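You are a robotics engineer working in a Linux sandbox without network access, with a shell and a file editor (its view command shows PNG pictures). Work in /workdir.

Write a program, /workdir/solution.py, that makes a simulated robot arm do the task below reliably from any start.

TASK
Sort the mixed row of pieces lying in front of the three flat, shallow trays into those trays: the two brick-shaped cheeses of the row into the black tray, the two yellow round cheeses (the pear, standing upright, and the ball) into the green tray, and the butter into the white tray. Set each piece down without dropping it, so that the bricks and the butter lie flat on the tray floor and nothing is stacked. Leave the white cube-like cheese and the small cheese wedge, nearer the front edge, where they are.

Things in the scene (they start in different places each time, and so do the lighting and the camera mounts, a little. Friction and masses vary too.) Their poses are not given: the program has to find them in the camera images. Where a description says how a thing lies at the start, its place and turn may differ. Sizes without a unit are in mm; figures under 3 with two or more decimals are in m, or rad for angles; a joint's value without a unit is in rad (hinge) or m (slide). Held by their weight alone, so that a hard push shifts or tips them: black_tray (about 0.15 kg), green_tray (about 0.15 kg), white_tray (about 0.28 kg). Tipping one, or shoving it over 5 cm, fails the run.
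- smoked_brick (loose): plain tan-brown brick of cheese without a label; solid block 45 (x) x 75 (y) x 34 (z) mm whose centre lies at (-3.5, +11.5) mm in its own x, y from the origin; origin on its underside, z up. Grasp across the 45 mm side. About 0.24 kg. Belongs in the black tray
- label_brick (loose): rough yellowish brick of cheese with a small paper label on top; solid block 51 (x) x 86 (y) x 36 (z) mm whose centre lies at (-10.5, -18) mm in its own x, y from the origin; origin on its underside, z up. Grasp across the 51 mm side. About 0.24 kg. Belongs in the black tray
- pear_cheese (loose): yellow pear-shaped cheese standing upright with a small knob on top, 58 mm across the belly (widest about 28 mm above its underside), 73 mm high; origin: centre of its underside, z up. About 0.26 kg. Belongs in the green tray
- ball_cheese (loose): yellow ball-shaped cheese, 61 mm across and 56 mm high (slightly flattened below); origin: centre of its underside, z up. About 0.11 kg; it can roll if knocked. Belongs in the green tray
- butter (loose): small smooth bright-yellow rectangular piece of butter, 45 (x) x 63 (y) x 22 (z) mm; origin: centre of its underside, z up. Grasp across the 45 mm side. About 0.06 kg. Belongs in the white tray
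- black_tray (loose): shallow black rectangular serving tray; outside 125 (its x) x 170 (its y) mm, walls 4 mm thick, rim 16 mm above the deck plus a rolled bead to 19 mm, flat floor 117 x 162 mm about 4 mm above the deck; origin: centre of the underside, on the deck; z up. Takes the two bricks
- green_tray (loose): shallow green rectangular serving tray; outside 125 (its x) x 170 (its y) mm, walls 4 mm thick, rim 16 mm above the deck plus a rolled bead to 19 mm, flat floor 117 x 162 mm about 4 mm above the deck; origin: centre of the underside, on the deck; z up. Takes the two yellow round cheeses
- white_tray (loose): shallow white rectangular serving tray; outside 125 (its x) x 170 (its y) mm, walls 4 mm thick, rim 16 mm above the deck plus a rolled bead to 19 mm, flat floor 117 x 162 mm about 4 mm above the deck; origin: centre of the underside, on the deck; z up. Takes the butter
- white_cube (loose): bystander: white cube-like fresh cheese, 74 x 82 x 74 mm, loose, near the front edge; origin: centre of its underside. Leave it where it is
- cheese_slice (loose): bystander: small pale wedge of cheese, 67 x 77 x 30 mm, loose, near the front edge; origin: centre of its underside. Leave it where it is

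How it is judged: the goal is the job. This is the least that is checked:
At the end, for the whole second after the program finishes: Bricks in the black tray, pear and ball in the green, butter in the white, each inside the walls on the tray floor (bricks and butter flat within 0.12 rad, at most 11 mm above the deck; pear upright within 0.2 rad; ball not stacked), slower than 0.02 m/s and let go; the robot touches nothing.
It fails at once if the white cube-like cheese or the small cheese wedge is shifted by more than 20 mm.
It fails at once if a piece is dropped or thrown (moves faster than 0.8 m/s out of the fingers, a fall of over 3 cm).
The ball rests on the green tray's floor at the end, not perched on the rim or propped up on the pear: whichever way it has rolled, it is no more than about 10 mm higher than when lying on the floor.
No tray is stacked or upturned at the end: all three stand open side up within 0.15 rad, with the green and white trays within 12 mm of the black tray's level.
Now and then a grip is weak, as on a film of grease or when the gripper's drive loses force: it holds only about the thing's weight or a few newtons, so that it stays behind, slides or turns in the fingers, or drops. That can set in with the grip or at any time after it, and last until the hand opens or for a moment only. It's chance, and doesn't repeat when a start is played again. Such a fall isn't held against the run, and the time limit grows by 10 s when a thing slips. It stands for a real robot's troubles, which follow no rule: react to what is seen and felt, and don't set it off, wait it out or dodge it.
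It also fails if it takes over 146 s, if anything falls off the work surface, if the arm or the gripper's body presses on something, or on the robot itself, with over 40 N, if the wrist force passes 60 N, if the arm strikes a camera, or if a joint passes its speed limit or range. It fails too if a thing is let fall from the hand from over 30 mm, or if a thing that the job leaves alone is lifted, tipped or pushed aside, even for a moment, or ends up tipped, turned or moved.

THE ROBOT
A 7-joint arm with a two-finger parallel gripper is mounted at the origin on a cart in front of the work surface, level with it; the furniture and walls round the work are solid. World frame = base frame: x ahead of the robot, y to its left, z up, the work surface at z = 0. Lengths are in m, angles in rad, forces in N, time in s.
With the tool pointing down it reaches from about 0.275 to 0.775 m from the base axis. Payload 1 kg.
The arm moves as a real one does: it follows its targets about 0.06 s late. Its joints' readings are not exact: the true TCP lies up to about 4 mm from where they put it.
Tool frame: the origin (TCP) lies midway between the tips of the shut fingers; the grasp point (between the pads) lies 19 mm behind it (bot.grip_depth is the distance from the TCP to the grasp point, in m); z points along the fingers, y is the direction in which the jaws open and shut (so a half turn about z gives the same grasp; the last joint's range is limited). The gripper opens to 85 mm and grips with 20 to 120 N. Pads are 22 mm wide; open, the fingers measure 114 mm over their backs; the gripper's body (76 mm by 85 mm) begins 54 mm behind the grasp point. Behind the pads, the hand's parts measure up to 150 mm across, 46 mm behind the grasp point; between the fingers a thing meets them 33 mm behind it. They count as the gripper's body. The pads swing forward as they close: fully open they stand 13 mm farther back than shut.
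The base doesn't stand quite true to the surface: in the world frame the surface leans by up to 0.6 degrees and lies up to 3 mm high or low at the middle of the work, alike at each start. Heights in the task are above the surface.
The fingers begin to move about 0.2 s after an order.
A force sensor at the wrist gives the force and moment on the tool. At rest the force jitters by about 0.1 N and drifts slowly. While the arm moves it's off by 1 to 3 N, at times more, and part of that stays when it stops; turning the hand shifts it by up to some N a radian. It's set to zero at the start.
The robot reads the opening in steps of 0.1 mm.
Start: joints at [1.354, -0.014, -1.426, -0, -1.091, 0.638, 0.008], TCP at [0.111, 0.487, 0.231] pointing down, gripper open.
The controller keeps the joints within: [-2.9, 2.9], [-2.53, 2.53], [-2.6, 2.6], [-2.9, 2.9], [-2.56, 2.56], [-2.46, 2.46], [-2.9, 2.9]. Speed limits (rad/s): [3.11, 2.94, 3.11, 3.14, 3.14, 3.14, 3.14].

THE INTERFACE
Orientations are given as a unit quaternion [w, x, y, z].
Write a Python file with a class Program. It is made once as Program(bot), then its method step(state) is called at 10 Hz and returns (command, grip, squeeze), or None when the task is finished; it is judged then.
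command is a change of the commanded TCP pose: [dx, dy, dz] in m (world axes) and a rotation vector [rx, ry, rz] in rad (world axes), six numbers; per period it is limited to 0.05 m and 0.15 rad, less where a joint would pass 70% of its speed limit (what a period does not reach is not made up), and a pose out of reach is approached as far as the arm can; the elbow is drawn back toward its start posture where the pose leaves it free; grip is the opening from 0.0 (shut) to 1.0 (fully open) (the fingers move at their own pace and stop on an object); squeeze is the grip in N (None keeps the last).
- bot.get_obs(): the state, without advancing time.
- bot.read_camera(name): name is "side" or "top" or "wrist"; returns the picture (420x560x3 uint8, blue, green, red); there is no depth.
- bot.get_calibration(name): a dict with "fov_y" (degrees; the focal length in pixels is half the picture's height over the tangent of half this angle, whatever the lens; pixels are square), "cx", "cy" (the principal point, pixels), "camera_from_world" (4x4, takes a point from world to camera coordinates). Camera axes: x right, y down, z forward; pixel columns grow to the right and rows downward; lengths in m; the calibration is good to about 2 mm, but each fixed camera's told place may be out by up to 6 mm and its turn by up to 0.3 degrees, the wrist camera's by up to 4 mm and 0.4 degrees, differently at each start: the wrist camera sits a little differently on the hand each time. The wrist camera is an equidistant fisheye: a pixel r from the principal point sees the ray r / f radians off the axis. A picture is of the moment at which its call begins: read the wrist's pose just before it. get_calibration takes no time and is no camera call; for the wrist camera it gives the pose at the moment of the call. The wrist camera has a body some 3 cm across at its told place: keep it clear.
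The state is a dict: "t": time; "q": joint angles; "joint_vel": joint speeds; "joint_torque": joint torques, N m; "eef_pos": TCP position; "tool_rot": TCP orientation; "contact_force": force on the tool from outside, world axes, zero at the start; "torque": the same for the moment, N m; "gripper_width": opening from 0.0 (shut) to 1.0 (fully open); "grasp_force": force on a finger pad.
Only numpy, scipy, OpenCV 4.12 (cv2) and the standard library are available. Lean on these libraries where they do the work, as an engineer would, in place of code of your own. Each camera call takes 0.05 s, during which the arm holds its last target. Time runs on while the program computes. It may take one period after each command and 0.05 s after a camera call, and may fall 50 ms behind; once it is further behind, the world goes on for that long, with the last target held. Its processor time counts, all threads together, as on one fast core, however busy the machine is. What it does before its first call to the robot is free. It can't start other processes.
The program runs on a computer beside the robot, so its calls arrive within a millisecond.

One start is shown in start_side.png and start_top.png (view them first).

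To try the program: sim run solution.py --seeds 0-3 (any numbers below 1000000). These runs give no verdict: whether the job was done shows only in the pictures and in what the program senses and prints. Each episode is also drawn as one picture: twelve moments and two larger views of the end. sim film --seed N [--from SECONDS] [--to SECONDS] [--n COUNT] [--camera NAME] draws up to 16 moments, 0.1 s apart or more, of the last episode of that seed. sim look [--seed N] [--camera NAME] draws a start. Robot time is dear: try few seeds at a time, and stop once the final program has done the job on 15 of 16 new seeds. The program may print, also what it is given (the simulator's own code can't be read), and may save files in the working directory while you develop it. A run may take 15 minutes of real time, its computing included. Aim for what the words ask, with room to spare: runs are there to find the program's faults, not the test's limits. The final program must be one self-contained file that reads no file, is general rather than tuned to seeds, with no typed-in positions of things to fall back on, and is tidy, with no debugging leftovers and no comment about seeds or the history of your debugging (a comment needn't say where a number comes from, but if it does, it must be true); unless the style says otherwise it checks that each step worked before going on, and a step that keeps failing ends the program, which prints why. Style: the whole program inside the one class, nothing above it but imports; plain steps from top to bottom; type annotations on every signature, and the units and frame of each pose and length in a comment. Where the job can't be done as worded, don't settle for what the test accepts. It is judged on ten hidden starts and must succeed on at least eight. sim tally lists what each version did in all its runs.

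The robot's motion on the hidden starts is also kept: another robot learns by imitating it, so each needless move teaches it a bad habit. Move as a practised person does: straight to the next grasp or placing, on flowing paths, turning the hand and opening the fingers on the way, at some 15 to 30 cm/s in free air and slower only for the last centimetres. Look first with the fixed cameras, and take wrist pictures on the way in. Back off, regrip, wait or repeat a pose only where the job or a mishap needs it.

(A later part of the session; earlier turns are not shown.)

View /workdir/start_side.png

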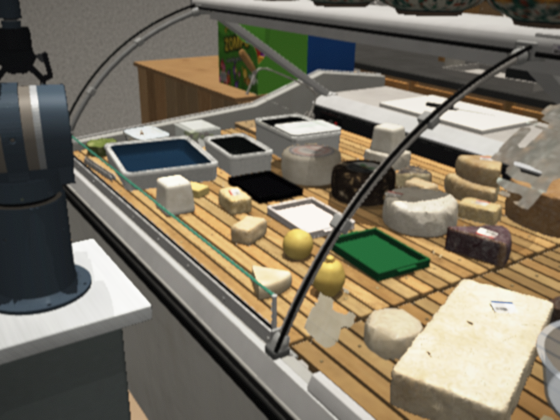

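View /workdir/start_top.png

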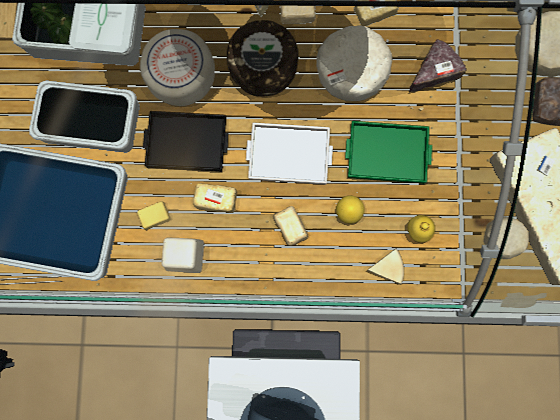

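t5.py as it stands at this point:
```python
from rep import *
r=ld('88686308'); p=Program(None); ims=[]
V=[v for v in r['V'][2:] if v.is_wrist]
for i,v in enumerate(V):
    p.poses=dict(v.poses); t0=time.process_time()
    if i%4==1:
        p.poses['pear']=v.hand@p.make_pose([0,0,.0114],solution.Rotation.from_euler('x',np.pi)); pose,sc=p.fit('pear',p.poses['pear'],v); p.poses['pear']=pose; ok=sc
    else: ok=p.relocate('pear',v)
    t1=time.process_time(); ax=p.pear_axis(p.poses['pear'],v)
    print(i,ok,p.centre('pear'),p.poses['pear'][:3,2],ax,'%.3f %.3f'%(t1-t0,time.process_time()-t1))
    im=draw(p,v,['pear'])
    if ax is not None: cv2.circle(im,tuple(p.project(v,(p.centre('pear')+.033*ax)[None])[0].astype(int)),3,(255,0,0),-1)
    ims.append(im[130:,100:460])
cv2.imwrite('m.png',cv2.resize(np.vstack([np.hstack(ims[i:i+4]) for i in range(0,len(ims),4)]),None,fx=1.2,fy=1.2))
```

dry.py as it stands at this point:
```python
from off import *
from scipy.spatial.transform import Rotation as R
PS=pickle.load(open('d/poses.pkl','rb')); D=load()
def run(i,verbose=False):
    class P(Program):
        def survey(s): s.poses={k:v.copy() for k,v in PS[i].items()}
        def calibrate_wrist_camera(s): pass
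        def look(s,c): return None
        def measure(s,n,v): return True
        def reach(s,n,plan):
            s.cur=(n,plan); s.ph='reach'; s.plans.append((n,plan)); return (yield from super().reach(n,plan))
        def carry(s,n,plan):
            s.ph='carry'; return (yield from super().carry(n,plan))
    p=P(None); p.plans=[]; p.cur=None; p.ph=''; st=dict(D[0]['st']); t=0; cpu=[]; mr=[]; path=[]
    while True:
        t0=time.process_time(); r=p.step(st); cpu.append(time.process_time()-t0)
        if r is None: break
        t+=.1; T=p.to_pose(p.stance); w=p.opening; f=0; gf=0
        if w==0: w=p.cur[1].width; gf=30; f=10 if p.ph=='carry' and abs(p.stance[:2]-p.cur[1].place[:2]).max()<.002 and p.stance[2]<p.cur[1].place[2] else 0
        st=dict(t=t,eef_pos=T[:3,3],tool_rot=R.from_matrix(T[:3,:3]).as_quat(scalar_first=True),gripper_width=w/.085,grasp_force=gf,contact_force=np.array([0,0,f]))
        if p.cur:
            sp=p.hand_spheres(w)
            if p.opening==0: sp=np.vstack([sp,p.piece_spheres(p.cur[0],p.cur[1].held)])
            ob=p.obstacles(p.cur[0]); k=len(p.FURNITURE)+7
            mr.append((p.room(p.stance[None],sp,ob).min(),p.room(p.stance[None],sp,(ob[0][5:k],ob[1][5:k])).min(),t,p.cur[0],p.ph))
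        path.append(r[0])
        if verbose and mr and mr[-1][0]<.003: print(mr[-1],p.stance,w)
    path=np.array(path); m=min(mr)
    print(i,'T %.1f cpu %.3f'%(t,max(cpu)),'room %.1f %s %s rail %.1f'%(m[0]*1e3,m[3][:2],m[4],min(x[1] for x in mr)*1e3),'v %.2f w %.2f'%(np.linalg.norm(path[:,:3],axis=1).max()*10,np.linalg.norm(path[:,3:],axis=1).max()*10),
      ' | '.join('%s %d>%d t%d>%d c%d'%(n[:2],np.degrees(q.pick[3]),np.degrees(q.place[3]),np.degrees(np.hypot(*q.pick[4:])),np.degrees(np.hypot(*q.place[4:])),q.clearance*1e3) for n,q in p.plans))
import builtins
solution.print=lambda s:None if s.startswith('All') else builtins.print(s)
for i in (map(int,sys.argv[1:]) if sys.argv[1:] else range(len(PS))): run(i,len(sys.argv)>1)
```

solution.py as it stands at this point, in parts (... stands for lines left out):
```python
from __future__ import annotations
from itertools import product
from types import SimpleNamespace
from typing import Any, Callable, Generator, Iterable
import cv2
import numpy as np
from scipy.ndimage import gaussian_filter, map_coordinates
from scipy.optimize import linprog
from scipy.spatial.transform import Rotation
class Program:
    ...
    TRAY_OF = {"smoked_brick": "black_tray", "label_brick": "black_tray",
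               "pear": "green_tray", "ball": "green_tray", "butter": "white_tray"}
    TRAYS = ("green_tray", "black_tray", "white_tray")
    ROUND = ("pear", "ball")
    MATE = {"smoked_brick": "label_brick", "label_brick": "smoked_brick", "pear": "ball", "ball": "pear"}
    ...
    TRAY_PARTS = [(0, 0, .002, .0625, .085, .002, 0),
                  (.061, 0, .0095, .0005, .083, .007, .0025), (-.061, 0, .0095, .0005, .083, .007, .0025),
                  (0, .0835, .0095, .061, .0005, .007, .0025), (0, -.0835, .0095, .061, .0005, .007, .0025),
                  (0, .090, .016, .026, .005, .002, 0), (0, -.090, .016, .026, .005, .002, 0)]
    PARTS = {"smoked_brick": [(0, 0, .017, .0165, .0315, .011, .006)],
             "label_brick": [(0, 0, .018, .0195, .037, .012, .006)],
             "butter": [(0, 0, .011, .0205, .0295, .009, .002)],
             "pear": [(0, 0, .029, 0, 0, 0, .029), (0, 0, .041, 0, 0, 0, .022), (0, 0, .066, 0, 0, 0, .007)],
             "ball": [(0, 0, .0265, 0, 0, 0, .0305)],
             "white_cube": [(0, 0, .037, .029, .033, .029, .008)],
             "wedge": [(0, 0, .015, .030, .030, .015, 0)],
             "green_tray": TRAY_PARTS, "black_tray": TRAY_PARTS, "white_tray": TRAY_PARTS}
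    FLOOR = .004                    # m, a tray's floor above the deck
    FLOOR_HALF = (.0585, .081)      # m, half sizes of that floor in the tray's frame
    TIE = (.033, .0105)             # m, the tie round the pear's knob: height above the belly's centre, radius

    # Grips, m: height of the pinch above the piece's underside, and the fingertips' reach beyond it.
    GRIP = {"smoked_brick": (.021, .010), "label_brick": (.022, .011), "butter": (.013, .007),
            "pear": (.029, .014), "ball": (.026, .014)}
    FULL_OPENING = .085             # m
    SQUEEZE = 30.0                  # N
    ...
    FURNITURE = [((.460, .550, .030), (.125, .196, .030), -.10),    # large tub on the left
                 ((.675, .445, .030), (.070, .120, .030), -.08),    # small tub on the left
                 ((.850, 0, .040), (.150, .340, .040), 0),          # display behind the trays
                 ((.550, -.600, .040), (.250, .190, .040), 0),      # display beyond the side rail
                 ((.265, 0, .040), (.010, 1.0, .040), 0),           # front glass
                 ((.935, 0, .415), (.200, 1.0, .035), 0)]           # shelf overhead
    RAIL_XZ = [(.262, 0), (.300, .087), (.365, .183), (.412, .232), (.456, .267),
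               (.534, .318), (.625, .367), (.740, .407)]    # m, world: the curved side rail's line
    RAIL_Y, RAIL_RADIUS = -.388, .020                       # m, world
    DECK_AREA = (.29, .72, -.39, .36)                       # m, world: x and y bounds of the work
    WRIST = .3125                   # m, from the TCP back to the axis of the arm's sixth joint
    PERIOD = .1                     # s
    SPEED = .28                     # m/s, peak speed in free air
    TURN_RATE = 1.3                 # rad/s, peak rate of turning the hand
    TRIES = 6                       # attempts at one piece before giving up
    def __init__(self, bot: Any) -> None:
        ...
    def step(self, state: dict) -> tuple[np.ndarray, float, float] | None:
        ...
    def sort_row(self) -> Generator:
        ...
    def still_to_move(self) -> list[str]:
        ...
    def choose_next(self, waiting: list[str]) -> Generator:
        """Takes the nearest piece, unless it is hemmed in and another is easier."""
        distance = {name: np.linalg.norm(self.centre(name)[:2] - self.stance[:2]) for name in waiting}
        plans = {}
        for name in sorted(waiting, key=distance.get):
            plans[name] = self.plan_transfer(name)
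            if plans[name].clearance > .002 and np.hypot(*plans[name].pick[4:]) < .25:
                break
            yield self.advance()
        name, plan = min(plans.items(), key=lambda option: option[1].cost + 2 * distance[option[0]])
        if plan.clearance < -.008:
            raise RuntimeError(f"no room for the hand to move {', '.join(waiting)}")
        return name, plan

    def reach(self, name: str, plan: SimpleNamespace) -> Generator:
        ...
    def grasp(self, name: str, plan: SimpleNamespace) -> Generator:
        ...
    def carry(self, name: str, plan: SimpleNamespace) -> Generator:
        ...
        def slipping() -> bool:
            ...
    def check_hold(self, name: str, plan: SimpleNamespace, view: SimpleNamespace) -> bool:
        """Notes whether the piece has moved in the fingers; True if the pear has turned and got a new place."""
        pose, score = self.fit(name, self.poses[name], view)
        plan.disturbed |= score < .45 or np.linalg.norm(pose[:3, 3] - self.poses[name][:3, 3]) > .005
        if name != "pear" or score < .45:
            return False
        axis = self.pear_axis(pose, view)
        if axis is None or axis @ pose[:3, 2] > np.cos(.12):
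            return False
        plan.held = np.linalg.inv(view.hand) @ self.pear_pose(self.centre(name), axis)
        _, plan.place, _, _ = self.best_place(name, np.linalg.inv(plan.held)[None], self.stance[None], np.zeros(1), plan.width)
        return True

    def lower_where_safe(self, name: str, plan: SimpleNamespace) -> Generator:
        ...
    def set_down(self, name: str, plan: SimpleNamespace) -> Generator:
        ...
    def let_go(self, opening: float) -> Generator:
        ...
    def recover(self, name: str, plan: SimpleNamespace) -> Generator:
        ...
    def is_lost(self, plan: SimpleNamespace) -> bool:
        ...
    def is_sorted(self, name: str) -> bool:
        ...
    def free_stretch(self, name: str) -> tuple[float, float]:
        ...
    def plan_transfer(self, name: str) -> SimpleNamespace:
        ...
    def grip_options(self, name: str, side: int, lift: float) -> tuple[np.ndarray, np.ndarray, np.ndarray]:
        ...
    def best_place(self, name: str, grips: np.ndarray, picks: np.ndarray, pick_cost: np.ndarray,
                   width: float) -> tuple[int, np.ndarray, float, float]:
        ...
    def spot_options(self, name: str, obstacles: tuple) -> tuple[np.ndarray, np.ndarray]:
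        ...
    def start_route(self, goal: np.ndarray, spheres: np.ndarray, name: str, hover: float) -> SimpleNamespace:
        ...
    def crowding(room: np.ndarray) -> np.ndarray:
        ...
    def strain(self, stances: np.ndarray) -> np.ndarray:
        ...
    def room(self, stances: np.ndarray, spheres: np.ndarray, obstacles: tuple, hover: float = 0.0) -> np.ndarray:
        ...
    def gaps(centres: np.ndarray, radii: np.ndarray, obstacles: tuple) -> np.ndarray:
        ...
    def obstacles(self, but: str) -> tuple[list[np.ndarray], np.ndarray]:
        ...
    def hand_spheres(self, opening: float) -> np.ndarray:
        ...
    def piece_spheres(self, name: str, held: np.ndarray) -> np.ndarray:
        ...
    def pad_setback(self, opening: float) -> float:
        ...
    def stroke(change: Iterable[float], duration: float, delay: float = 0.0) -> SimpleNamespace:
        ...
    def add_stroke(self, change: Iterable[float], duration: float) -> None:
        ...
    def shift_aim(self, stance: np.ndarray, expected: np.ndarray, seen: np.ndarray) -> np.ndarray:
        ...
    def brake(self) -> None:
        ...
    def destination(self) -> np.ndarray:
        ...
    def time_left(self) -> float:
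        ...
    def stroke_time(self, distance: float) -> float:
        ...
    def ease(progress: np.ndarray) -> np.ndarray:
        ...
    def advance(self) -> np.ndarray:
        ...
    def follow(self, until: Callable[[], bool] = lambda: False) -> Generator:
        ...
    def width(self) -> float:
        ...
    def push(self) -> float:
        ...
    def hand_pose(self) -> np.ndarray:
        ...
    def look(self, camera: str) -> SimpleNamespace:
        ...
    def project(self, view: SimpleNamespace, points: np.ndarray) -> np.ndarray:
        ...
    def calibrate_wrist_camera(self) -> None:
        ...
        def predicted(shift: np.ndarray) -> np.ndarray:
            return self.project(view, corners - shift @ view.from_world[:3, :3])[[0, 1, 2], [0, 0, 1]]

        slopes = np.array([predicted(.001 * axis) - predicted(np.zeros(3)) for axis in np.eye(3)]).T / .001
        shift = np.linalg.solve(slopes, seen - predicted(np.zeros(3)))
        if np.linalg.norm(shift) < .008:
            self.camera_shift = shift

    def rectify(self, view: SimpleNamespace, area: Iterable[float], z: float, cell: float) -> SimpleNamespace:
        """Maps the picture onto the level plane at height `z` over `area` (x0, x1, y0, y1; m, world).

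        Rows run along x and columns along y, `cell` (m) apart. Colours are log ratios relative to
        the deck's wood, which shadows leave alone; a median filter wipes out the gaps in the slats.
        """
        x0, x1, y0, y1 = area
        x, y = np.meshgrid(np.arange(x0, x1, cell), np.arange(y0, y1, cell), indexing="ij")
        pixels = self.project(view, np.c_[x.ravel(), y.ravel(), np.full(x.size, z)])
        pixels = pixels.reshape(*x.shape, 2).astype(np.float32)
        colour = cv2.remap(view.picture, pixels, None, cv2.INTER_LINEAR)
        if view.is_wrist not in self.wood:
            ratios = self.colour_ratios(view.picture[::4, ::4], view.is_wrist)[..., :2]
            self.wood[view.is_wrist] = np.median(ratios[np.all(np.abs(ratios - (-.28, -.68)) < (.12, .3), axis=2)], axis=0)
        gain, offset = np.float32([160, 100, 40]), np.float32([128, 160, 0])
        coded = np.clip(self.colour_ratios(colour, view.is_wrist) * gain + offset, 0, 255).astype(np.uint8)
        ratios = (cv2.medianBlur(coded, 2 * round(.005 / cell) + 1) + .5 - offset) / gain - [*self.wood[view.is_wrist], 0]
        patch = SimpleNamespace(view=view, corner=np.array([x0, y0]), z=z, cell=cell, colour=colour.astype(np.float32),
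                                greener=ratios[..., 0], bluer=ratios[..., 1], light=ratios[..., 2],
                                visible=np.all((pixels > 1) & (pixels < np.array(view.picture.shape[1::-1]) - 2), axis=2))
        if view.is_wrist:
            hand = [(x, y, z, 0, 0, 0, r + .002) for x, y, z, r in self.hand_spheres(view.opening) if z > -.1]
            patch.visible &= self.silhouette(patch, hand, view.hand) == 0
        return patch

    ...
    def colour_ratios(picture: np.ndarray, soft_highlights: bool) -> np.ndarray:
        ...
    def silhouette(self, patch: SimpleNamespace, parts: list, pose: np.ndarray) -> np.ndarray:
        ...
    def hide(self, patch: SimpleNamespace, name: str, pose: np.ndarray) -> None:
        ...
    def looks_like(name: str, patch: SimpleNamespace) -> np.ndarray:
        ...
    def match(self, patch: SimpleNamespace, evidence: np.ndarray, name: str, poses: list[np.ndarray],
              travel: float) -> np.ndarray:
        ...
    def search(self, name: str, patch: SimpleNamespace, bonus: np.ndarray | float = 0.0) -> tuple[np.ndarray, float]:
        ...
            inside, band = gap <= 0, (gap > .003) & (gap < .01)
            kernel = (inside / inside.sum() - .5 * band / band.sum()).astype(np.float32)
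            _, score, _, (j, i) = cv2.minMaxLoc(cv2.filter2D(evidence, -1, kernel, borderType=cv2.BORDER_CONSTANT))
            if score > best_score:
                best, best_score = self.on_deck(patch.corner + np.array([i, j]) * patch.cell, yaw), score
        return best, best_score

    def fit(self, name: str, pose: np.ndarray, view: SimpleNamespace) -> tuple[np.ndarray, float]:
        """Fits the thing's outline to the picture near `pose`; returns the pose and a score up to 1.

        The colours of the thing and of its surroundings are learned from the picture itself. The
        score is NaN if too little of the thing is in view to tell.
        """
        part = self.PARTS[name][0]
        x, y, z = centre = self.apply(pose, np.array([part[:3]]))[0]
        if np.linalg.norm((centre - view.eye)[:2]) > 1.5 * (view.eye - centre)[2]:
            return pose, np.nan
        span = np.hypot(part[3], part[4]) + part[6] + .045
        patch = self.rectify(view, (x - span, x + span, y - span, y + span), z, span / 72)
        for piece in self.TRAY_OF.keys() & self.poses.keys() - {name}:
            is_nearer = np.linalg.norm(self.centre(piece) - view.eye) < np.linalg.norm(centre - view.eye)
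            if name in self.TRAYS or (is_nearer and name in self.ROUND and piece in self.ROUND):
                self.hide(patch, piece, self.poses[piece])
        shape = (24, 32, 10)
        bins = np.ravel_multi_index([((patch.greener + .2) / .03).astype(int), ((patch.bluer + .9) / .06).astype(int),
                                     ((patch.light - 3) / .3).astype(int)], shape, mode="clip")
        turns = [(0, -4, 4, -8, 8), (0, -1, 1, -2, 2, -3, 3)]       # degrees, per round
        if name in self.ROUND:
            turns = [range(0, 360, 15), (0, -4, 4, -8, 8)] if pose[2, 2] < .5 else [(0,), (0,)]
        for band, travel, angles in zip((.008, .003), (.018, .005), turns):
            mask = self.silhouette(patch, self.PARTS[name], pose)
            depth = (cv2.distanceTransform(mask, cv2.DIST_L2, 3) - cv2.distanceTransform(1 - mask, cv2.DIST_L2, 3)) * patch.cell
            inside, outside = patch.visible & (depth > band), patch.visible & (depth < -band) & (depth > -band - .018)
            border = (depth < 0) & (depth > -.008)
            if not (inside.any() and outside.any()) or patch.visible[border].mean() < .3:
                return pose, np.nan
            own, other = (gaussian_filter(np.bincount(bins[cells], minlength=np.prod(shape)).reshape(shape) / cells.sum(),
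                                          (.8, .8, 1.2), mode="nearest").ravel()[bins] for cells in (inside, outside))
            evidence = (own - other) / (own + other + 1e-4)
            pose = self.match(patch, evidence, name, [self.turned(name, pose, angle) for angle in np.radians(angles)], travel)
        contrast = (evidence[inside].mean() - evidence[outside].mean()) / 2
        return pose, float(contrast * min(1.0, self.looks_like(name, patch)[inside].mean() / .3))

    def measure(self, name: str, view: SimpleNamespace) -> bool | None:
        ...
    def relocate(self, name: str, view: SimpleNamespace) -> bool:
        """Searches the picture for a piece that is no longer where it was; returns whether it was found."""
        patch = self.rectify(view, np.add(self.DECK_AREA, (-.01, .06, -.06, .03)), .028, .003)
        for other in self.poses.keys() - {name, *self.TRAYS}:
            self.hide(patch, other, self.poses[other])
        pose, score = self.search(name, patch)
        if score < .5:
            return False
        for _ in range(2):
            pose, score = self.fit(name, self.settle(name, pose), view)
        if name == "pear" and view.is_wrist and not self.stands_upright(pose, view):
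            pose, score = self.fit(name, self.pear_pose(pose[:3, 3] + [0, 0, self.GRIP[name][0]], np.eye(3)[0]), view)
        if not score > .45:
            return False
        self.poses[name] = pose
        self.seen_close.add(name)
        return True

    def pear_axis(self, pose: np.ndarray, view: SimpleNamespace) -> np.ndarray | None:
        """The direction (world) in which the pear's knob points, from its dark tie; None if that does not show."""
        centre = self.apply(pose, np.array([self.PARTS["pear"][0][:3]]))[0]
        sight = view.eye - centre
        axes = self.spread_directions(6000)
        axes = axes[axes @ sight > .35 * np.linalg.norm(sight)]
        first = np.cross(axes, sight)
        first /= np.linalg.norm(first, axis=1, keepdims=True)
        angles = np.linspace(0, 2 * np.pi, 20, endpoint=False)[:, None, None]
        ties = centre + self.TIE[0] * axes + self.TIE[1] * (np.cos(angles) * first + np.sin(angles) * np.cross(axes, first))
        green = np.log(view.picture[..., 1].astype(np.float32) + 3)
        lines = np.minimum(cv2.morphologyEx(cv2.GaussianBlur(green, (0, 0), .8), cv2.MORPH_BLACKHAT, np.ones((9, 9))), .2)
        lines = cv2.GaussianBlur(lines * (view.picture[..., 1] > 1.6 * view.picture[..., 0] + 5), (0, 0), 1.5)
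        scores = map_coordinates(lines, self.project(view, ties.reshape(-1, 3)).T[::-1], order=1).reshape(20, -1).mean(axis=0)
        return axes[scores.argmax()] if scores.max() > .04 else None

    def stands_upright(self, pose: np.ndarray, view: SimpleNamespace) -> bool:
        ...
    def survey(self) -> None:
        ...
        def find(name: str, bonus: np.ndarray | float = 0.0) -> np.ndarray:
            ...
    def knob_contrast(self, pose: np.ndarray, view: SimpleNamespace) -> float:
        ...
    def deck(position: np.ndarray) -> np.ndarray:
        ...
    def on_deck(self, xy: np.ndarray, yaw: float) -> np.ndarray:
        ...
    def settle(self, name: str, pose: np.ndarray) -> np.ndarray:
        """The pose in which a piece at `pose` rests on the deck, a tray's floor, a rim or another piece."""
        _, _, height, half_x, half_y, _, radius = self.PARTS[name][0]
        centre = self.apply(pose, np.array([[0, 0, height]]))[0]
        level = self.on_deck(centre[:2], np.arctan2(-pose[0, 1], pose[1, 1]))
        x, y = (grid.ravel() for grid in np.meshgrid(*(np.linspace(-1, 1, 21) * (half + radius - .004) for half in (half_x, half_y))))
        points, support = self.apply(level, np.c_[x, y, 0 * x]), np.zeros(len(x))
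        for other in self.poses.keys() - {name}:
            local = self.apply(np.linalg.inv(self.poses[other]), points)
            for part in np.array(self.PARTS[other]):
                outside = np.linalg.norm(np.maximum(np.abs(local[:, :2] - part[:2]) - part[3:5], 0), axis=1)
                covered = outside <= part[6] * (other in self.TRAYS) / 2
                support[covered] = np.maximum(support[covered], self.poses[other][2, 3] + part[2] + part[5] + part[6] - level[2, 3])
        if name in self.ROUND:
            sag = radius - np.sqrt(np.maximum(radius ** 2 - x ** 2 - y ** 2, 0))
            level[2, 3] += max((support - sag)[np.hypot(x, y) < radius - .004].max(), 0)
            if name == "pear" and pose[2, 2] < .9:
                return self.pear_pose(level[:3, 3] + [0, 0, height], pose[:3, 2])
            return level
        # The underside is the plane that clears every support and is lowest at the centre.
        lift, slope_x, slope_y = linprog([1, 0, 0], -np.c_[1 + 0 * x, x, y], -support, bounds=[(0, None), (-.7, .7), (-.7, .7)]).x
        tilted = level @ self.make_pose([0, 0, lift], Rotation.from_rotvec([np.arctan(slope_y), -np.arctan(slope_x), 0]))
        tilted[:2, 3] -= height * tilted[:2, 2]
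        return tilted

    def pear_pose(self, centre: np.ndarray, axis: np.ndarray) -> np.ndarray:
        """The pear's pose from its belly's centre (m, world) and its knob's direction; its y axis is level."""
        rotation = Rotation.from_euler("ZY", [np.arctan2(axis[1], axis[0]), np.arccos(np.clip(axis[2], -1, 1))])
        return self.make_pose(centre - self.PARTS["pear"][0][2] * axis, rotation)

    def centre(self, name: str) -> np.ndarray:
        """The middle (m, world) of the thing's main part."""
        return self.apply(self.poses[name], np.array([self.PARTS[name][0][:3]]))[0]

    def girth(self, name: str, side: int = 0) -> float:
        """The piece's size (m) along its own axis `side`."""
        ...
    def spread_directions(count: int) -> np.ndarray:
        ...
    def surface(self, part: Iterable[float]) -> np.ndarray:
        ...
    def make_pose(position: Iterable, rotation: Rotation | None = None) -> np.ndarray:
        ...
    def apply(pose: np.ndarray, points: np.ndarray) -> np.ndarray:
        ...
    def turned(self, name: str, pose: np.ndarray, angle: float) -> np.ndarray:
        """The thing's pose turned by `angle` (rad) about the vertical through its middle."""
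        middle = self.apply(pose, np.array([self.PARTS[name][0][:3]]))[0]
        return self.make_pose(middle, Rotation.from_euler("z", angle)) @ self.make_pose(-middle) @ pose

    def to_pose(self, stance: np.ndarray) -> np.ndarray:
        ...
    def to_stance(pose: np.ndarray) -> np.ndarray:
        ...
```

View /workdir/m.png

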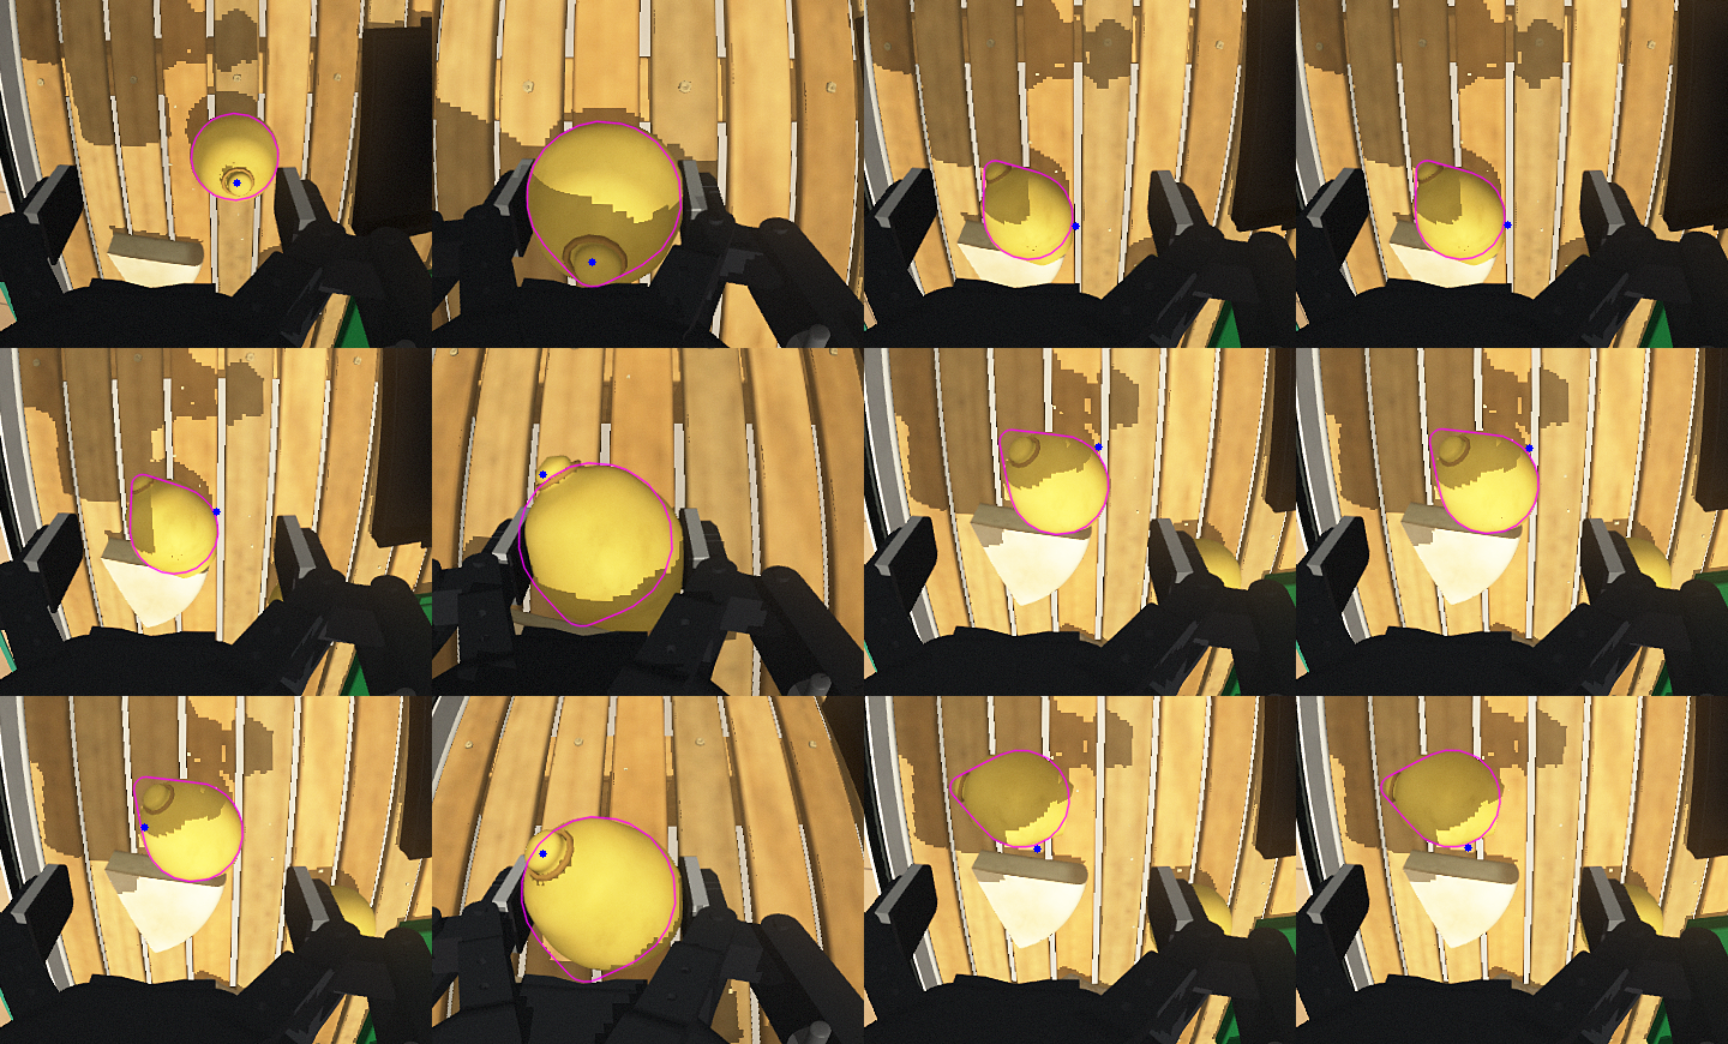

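```bash
cd /workdir; python3 - <<'E'
s=open('solution.py').read()
def rep(a,b):
    global s
    assert s.count(a)==1,a
    s=s.replace(a,b)
i=s.index("        green = np.log(view.picture[..., 1]"); j=s.index("        scores = map_coordinates")
s=s[:i]+'''        ratios = self.colour_ratios(cv2.GaussianBlur(view.picture, (0, 0), .8), True)
        yellow = ((ratios[..., 1] < self.wood[True][1] - .17) & (ratios[..., 0] < .1)).astype(np.uint8)
        on_pear = cv2.erode(cv2.morphologyEx(yellow, cv2.MORPH_CLOSE, np.ones((5, 5))), np.ones((3, 3)))
        lines = cv2.morphologyEx(ratios[..., 0] + ratios[..., 2], cv2.MORPH_BLACKHAT, np.ones((9, 9)))
        lines = cv2.GaussianBlur(np.minimum(lines, .2) * on_pear, (0, 0), 1.2)
'''+s[j:]
rep("        return axes[scores.argmax()] if","        self.dbg = scores.max()\n        return axes[scores.argmax()] if")
open('solution.py','w').write(s)
E
sed -i "s/'%.3f %.3f'%(t1-t0,time.process_time()-t1))/p.dbg,'%.3f %.3f'%(t1-t0,time.process_time()-t1))/" t5.py; cat >> t5.py <<'E'
for i in (0,1,9):
    v=V[i]; p.poses=dict(v.poses)
    if i: p.poses['pear']=v.hand@p.make_pose([0,0,-.0186],solution.Rotation.from_euler('x',np.pi))@p.make_pose([0,0,-.029])
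    if i==9: p.poses['pear']=p.pear_pose(p.centre('pear'),np.array([-.44,.1,.89]))
    pose,sc=p.fit('pear',p.poses['pear'],v); print(p.poses['pear'][:3,2],(pose-p.poses['pear'])[:3,3])
    for h in (.033,.035,.037):
        for rr in (.008,.009,.01,.011):
            p.TIE=(h,rr); ax=p.pear_axis(pose,v); print(i,h,rr,ax,round(p.dbg,3))
E
OMP_NUM_THREADS=1 python3 t5.py
```

```text
0 True [ 0.441 -0.005  0.032] [0. 0. 1.] [ 0.004 -0.041  0.999] 0.090263665 0.078 0.016
1 0.9964903858491612 [ 0.41  -0.004  0.034] [-0.    -0.376  0.926] [-0.018 -0.474  0.881] 0.09418313 0.018 0.017
2 True [ 0.394 -0.065  0.032] [-0.5    0.866  0.   ] [-0.597  0.801 -0.04 ] 0.0485735 0.099 0.018
3 True [ 0.394 -0.065  0.032] [-0.5    0.866  0.   ] [-0.369  0.868  0.333] 0.046983786 0.109 0.018
4 True [ 0.395 -0.067  0.032] [-0.5    0.866  0.   ] [-0.304  0.949 -0.085] 0.062864065 0.111 0.017
5 0.96488157627338 [ 0.39  -0.061  0.032] [-0.    -0.576  0.817] [-0.375  0.684  0.625] 0.050181907 0.015 0.020
6 True [ 0.397 -0.065  0.032] [-0.707  0.707  0.   ] [-0.563  0.741  0.367] 0.083683155 0.117 0.019
7 True [ 0.397 -0.065  0.032] [-0.707  0.707  0.   ] [-0.563  0.741  0.367] 0.07933213 0.116 0.020
8 True [ 0.397 -0.065  0.032] [-0.707  0.707  0.   ] [-0.563  0.741  0.367] 0.08063827 0.124 0.019
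9 0.9883919319792003 [ 0.394 -0.063  0.04 ] [-0.    -0.768  0.641] [-0.438  0.097  0.894] 0.071870044 0.014 0.017
10 True [ 0.377 -0.044  0.032] [-0.982  0.191  0.   ] None 0.030075181 0.112 0.018
11 True [ 0.377 -0.044  0.032] [-0.982  0.191  0.   ] None 0.031745512 0.116 0.021
[0. 0. 1.] [ 0.007 -0.011  0.   ]
0 0.033 0.008 [ 0.051 -0.032  0.998] 0.143
0 0.033 0.009 [0.018 0.    1.   ] 0.14
0 0.033 0.01 [ 0.004 -0.041  0.999] 0.108
0 0.033 0.011 [-0.033 -0.063  0.998] 0.08
0 0.035 0.008 [0.018 0.    1.   ] 0.146
0 0.035 0.009 [0.018 0.    1.   ] 0.133
0 0.035 0.01 [-0.023  0.021  1.   ] 0.101
0 0.035 0.011 [-0.054 -0.01   0.999] 0.077
0 0.037 0.008 [0.029 0.038 0.999] 0.145
0 0.037 0.009 [-0.017  0.064  0.998] 0.132
0 0.037 0.01 [-0.023  0.021  1.   ] 0.096
0 0.037 0.011 [-0.054 -0.01   0.999] 0.075
[-0.    -0.376  0.926] [-0. -0.  0.]
1 0.033 0.008 [-0.022 -0.371  0.928] 0.122
1 0.033 0.009 [-0.003 -0.414  0.91 ] 0.142
1 0.033 0.01 [-0.003 -0.414  0.91 ] 0.11
1 0.033 0.011 [ 0.054 -0.426  0.903] 0.074
1 0.035 0.008 [ 0.008 -0.342  0.94 ] 0.129
1 0.035 0.009 [-0.022 -0.371  0.928] 0.122
1 0.035 0.01 [-0.003 -0.414  0.91 ] 0.089
1 0.035 0.011 [ 0.084 -0.396  0.914] 0.066
1 0.037 0.008 [ 0.033 -0.307  0.951] 0.121
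1 0.037 0.009 [ 0.008 -0.342  0.94 ] 0.132
1 0.037 0.01 [-0.022 -0.371  0.928] 0.078
1 0.037 0.011 [ 0.029 -0.387  0.921] 0.058
[-0.445  0.101  0.89 ] [-0.    -0.002  0.   ]
9 0.033 0.008 [-0.449  0.14   0.883] 0.126
9 0.033 0.009 [-0.449  0.14   0.883] 0.111
9 0.033 0.01 [-0.494  0.171  0.853] 0.088
9 0.033 0.011 [-0.529  0.153  0.835] 0.072
9 0.035 0.008 [-0.395  0.109  0.912] 0.121
9 0.035 0.009 [-0.449  0.14   0.883] 0.1
9 0.035 0.01 [-0.449  0.14   0.883] 0.076
9 0.035 0.011 [-0.488  0.125  0.864] 0.065
9 0.037 0.008 [-0.377  0.071  0.923] 0.123
9 0.037 0.009 [-0.395  0.109  0.912] 0.092
9 0.037 0.01 [-0.438  0.097  0.894] 0.075
9 0.037 0.011 [-0.449  0.14   0.883] 0.056
```

```bash
cd /workdir; python3 - <<'E'
s=open('solution.py').read()
def rep(a,b):
    global s
    assert s.count(a)==1,a
    s=s.replace(a,b)
rep("        self.dbg = scores.max()\n","")
rep("scores.max() > .04","scores.max() > .065")
rep("TIE = (.033, .0105) ","TIE = (.0345, .0085)")
rep("def fit(self, name: str, pose: np.ndarray, view: SimpleNamespace) -> tuple[np.ndarray, float]:","def fit(self, name: str, pose: np.ndarray, view: SimpleNamespace, any_way: bool = False) -> tuple[np.ndarray, float]:")
rep("if pose[2, 2] < .5 else","if any_way else")
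rep("score is NaN if too little of the thing is in view to tell.","score is NaN if too little of the thing is in view to tell. With `any_way`, a toppled pear\n        may point in any direction.")
rep('''np.eye(3)[0]), view)
''','''np.eye(3)[0]), view, True)
            axis = self.pear_axis(pose, view)
            if axis is not None and axis @ pose[:3, 2] > .7:
                pose = self.pear_pose(self.middle(name, pose), axis)
''')
rep("np.linalg.norm(pose[:3, 3] - self.poses[name][:3, 3]) > .005","np.linalg.norm(self.middle(name, pose) - self.centre(name)) > .005")
rep("plan.disturbed |= score < .45 or","plan.disturbed |= not score > .45 or")
rep('if name != "pear" or score < .45:','if name != "pear":')
s=s.replace("self.apply(pose, np.array([self.PARTS[name][0][:3]]))[0]","self.middle(name, pose)").replace('self.apply(pose, np.array([self.PARTS["pear"][0][:3]]))[0]','self.middle("pear", pose)').replace("self.apply(pose, np.array([part[:3]]))[0]","self.middle(name, pose)").replace("self.apply(pose, np.array([[0, 0, height]]))[0]","self.middle(name, pose)")
i=s.index("    def centre("); j=s.index("    def girth")
s=s[:i]+'''    def middle(self, name: str, pose: np.ndarray | None = None) -> np.ndarray:
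        """The middle (m, world) of the thing's main part, at `pose` or else where it is believed to be."""
        return self.apply(self.poses[name] if pose is None else pose, np.array([self.PARTS[name][0][:3]]))[0]

'''+s[j:]
s=s.replace("self.centre(","self.middle(")
open('solution.py','w').write(s)
E
sed -i 's/def measure(s,n,v): return True/def measure(s,n,v): return True\n        def check_hold(s,*a): return False/; s/def look(s,c): return None/def look(s,c): return solution.SimpleNamespace(hand=s.hand_pose())/' dry.py; OMP_NUM_THREADS=1 python3 dry.py | cut -c1-190 | head -24;  OMP_NUM_THREADS=1 python3 off.py | tail -64 | cut -d'[' -f3 | tr -d ']' | tr ' ' '\n' | grep . | sort | head -3
```

```text
0 T 27.8 cpu 0.060 room 2.0 ba reach rail 2.0 v 0.30 w 1.30 la 64>-3 t0>0 c6 | ba -59>-58 t0>0 c13 | bu -114>-124 t12>12 c12 | sm -72>-93 t6>6 c19 | pe -120>-118 t6>6 c11
1 T 26.8 cpu 0.059 room 2.0 ba reach rail 2.0 v 0.30 w 1.30 bu 103>89 t0>0 c10 | ba 105>102 t0>0 c11 | sm 76>0 t0>0 c6 | pe 30>57 t12>12 c15 | la 59>0 t12>12 c4
2 T 27.2 cpu 0.056 room -2.4 la reach rail 2.0 v 0.30 w 1.30 la 105>4 t0>0 c6 | pe 59>58 t0>0 c13 | ba 59>58 t12>12 c14 | sm -30>4 t0>0 c4 | bu -79>-90 t0>0 c15
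3 T 30.9 cpu 0.062 room 2.0 ba reach rail 2.0 v 0.29 w 1.30 ba 75>71 t0>0 c12 | sm -32>-4 t0>0 c6 | bu -93>-94 t7>6 c3 | la -96>-4 t3>0 c4 | pe -30>-63 t6>6 c15
4 T 27.2 cpu 0.061 room 2.0 ba reach rail 2.0 v 0.30 w 1.30 ba 75>72 t0>0 c14 | pe 89>87 t0>0 c13 | bu 21>29 t0>0 c15 | sm -73>1 t6>6 c6 | la -62>1 t0>0 c4
5 T 27.2 cpu 0.062 room 2.0 ba reach rail 2.0 v 0.29 w 1.31 ba 75>70 t0>0 c13 | la 96>-2 t12>12 c6 | sm 83>87 t6>6 c10 | bu 96>87 t0>0 c14 | pe 75>70 t0>0 c13
6 T 27.1 cpu 0.056 room 2.0 ba reach rail 2.0 v 0.29 w 1.30 ba 75>73 t0>0 c13 | la 68>-1 t0>0 c6 | sm 72>88 t12>12 c15 | pe 89>88 t0>0 c16 | bu 68>63 t0>0 c11
7 T 30.1 cpu 0.059 room 2.0 ba reach rail 2.0 v 0.29 w 1.29 ba 75>79 t0>0 c13 | pe 75>79 t0>0 c16 | la 73>-2 t0>0 c6 | bu 56>58 t4>0 c14 | sm 42>87 t6>6 c12
8 T 28.0 cpu 0.063 room 2.0 ba reach rail 2.0 v 0.29 w 1.30 ba 75>75 t0>0 c14 | pe 75>75 t12>12 c16 | bu 78>85 t6>6 c12 | la 99>1 t0>0 c6 | sm -69>-88 t0>0 c19
9 T 29.2 cpu 0.068 room 2.0 ba reach rail 2.0 v 0.30 w 1.26 sm 70>-3 t0>0 c6 | pe -30>-57 t6>6 c13 | ba -59>-57 t0>0 c15 | bu -68>-61 t0>0 c14 | la -101>-3 t17>18 c4
10 T 32.2 cpu 0.058 room 2.0 ba reach rail 2.0 v 0.30 w 1.30 sm 99>1 t0>0 c6 | ba 59>63 t0>0 c13 | pe 59>63 t0>0 c12 | la 111>91 t6>6 c16 | bu -55>-63 t6>6 c11
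11 T 28.7 cpu 0.056 room 2.0 ba reach rail 2.0 v 0.30 w 1.30 sm 105>-3 t0>0 c6 | ba -59>-63 t0>0 c13 | pe -59>-63 t6>6 c12 | la 5>-3 t4>0 c4 | bu 58>58 t24>24 c9
12 T 27.2 cpu 0.058 room 2.0 ba reach rail 2.0 v 0.29 w 1.30 ba 75>71 t0>0 c11 | bu 110>118 t0>0 c15 | pe 119>116 t0>0 c11 | sm 87>-3 t0>0 c6 | la -73>-3 t24>23 c4
13 T 30.7 cpu 0.060 room 2.0 ba reach rail 2.0 v 0.30 w 1.30 sm 103>3 t7>0 c7 | pe 59>62 t0>0 c13 | la 115>3 t0>0 c4 | ba -59>-57 t6>6 c15 | bu -75>-64 t6>6 c15
14 T 28.3 cpu 0.072 room 2.0 ba reach rail 2.0 v 0.29 w 1.30 pe 75>70 t0>0 c16 | bu 105>122 t0>0 c15 | sm 46>-2 t9>6 c7 | la 72>-2 t0>4 c2 | ba 29>55 t6>6 c12
15 T 25.7 cpu 0.063 room 2.0 ba reach rail 2.0 v 0.30 w 1.30 la 80>-3 t0>0 c6 | sm -21>-3 t0>0 c4 | ba -59>-61 t0>0 c13 | pe -59>-61 t6>6 c15 | bu -115>-117 t12>12 c16
16 T 27.8 cpu 0.054 room 2.0 ba reach rail 2.0 v 0.29 w 1.30 pe 59>63 t0>0 c13 | bu 72>58 t24>24 c8 | la -58>-3 t0>0 c6 | sm -62>-93 t12>12 c15 | ba -59>-56 t6>6 c15
17 T 27.4 cpu 0.059 room 2.0 ba reach rail 2.0 v 0.30 w 1.30 bu 51>31 t0>0 c15 | sm 79>1 t0>0 c6 | ba 59>58 t0>0 c13 | la -42>1 t0>4 c2 | pe -30>-61 t6>6 c15
18 T 28.2 cpu 0.075 room 2.0 ba reach rail 2.0 v 0.29 w 1.30 ba 75>76 t0>0 c14 | pe 75>76 t6>6 c16 | sm 73>0 t6>6 c6 | la 70>0 t0>0 c4 | bu 59>62 t7>0 c7
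19 T 27.3 cpu 0.059 room 2.0 ba reach rail 2.0 v 0.29 w 1.30 pe 75>76 t0>0 c11 | la 73>2 t7>0 c7 | sm 68>92 t6>6 c12 | bu 76>61 t0>0 c10 | ba 59>61 t0>0 c15
20 T 27.5 cpu 0.050 room 2.0 ba reach rail 2.0 v 0.30 w 1.30 la 80>-4 t0>0 c6 | sm 81>85 t7>6 c12 | ba 59>58 t0>0 c12 | pe 59>58 t6>6 c12 | bu -34>-30 t6>6 c15
21 T 29.4 cpu 0.067 room 2.0 ba reach rail 2.0 v 0.30 w 1.30 sm 86>-1 t0>0 c6 | pe -59>-59 t0>0 c13 | bu -79>-87 t0>0 c15 | ba -59>-59 t12>12 c13 | la -71>-1 t0>0 c4
22 T 28.6 cpu 0.061 room 2.0 ba reach rail 2.0 v 0.30 w 1.29 la 65>-1 t0>0 c6 | bu 48>56 t0>0 c13 | sm 99>88 t12>11 c18 | pe 89>117 t6>6 c12 | ba 135>132 t0>0 c8
23 T 28.3 cpu 0.072 room 2.0 ba reach rail 2.0 v 0.30 w 1.29 sm 76>2 t0>0 c6 | ba -30>-55 t6>6 c13 | bu -113>-121 t0>0 c15 | pe -75>-70 t0>0 c16 | la -101>-87 t14>12 c8
0.49
0.55
0.74
```

```bash
cd /workdir; python3 - <<'E'
s=open('solution.py').read()
def rep(a,b):
    global s
    assert s.count(a)==1,a
    s=s.replace(a,b)
i=s.index("        x0, x1, y0, y1 = area"); j=s.index("        gain, offset")
s=s[:i]+'''        if view.is_wrist not in self.wood:
            ratios = self.colour_ratios(self.resample(view, self.DECK_AREA, 0.0, .005), view.is_wrist)[..., :2]
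            self.wood[view.is_wrist] = np.median(ratios[np.all(np.abs(ratios - (-.28, -.68)) < (.14, .3), axis=2)], axis=0)
        colour = self.resample(view, area, z, cell)
'''+s[j:]
rep("corner=np.array([x0, y0])","corner=np.array(area)[[0, 2]]")
rep("visible=np.all((pixels > 1) & (pixels < np.array(view.picture.shape[1::-1]) - 2), axis=2))","visible=colour.any(axis=2))")
rep('''    def rectify(''','''    def resample(self, view: SimpleNamespace, area: Iterable[float], z: float, cell: float) -> np.ndarray:
        """Maps the picture onto the level plane at height `z` over `area` (x0, x1, y0, y1; m, world).

        Rows run along x and columns along y, `cell` (m) apart; what the picture misses is zero.
        """
        x0, x1, y0, y1 = area
        x, y = np.meshgrid(np.arange(x0, x1, cell), np.arange(y0, y1, cell), indexing="ij")
        pixels = self.project(view, np.c_[x.ravel(), y.ravel(), np.full(x.size, z)])
        return cv2.remap(np.maximum(view.picture, 1), pixels.reshape(*x.shape, 2).astype(np.float32), None, cv2.INTER_LINEAR)

    def rectify(''')
rep('''        """Maps the picture onto the level plane at height `z` over `area` (x0, x1, y0, y1; m, world).

        Rows run along x and columns along y, `cell` (m) apart. Colours are log ratios relative to
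        the deck's wood, which shadows leave alone; a median filter wipes out the gaps in the slats.
''','''        """Returns a patch of the picture, laid out as by `resample`, with its colours and what is in view.

        Colours are log ratios relative to the deck's wood, which shadows leave alone; a median
        filter wipes out the gaps between the slats.
''')
open('solution.py','w').write(s)
E
OMP_NUM_THREADS=1 python3 off.py | tail -64 | awk -F'[' '{n=split($3,a,/[] ]+/); m=9; for(i=1;i<=n;i++) if(a[i]!=""&&a[i]<m) m=a[i]; if(m<.75) print}'; cat solution.py wrap.txt > dev.py; sim run dev.py --seeds 0-5 | grep -v drawn
```

```text
11 0.87 [1.36 1.39 1.35 1.37 1.39 1.41 1.35 1.61 1.06 1.   1.04] [0.98 0.94 0.97 0.49 0.79 0.99 0.99 0.99 0.89] [0.081 0.002]
seed 0: ran (36.59 s, 0.39 s of it while the program computed)
  peaks (forces smoothed over 0.04 s; joint_speed as a share of its limit): {'wrist_N': 24.29, 'joint_speed': 0.39}
  printed:
    23.4 s, pear: put down as the grip went weak
    All five pieces are in their trays after 35.1 s
    tag 05910980
seed 1: ran (37.53 s, 0.42 s of it while the program computed)
  peaks (forces smoothed over 0.04 s; joint_speed as a share of its limit): {'wrist_N': 21.38, 'joint_speed': 0.48}
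  printed:
    All five pieces are in their trays after 36.1 s
    tag 88686308
seed 2: ran (37.9 s, 0.4 s of it while the program computed)
  peaks (forces smoothed over 0.04 s; joint_speed as a share of its limit): {'wrist_N': 26.2, 'joint_speed': 0.39}
  printed:
    All five pieces are in their trays after 36.5 s
    tag 04528017
seed 3: ran (35.47 s, 0.47 s of it while the program computed)
  peaks (forces smoothed over 0.04 s; joint_speed as a share of its limit): {'wrist_N': 22.37, 'joint_speed': 0.51}
  printed:
    All five pieces are in their trays after 34.0 s
    tag 98074245
seed 4: ran (39.03 s, 0.43 s of it while the program computed)
  peaks (forces smoothed over 0.04 s; joint_speed as a share of its limit): {'wrist_N': 22.34, 'joint_speed': 0.36}
  printed:
    24.5 s, smoked_brick: put down as the grip went weak
    All five pieces are in their trays after 37.6 s
    tag 73765098
seed 5: ran (42.91 s, 0.41 s of it while the program computed)
  peaks (forces smoothed over 0.04 s; joint_speed as a share of its limit): {'wrist_N': 28.15, 'joint_speed': 0.46}
  printed:
    11.0 s, label_brick: put down as the grip went weak
    22.5 s, smoked_brick: put down as the grip went weak
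    All five pieces are in their trays after 41.5 s
    tag 30501938
6 run
```

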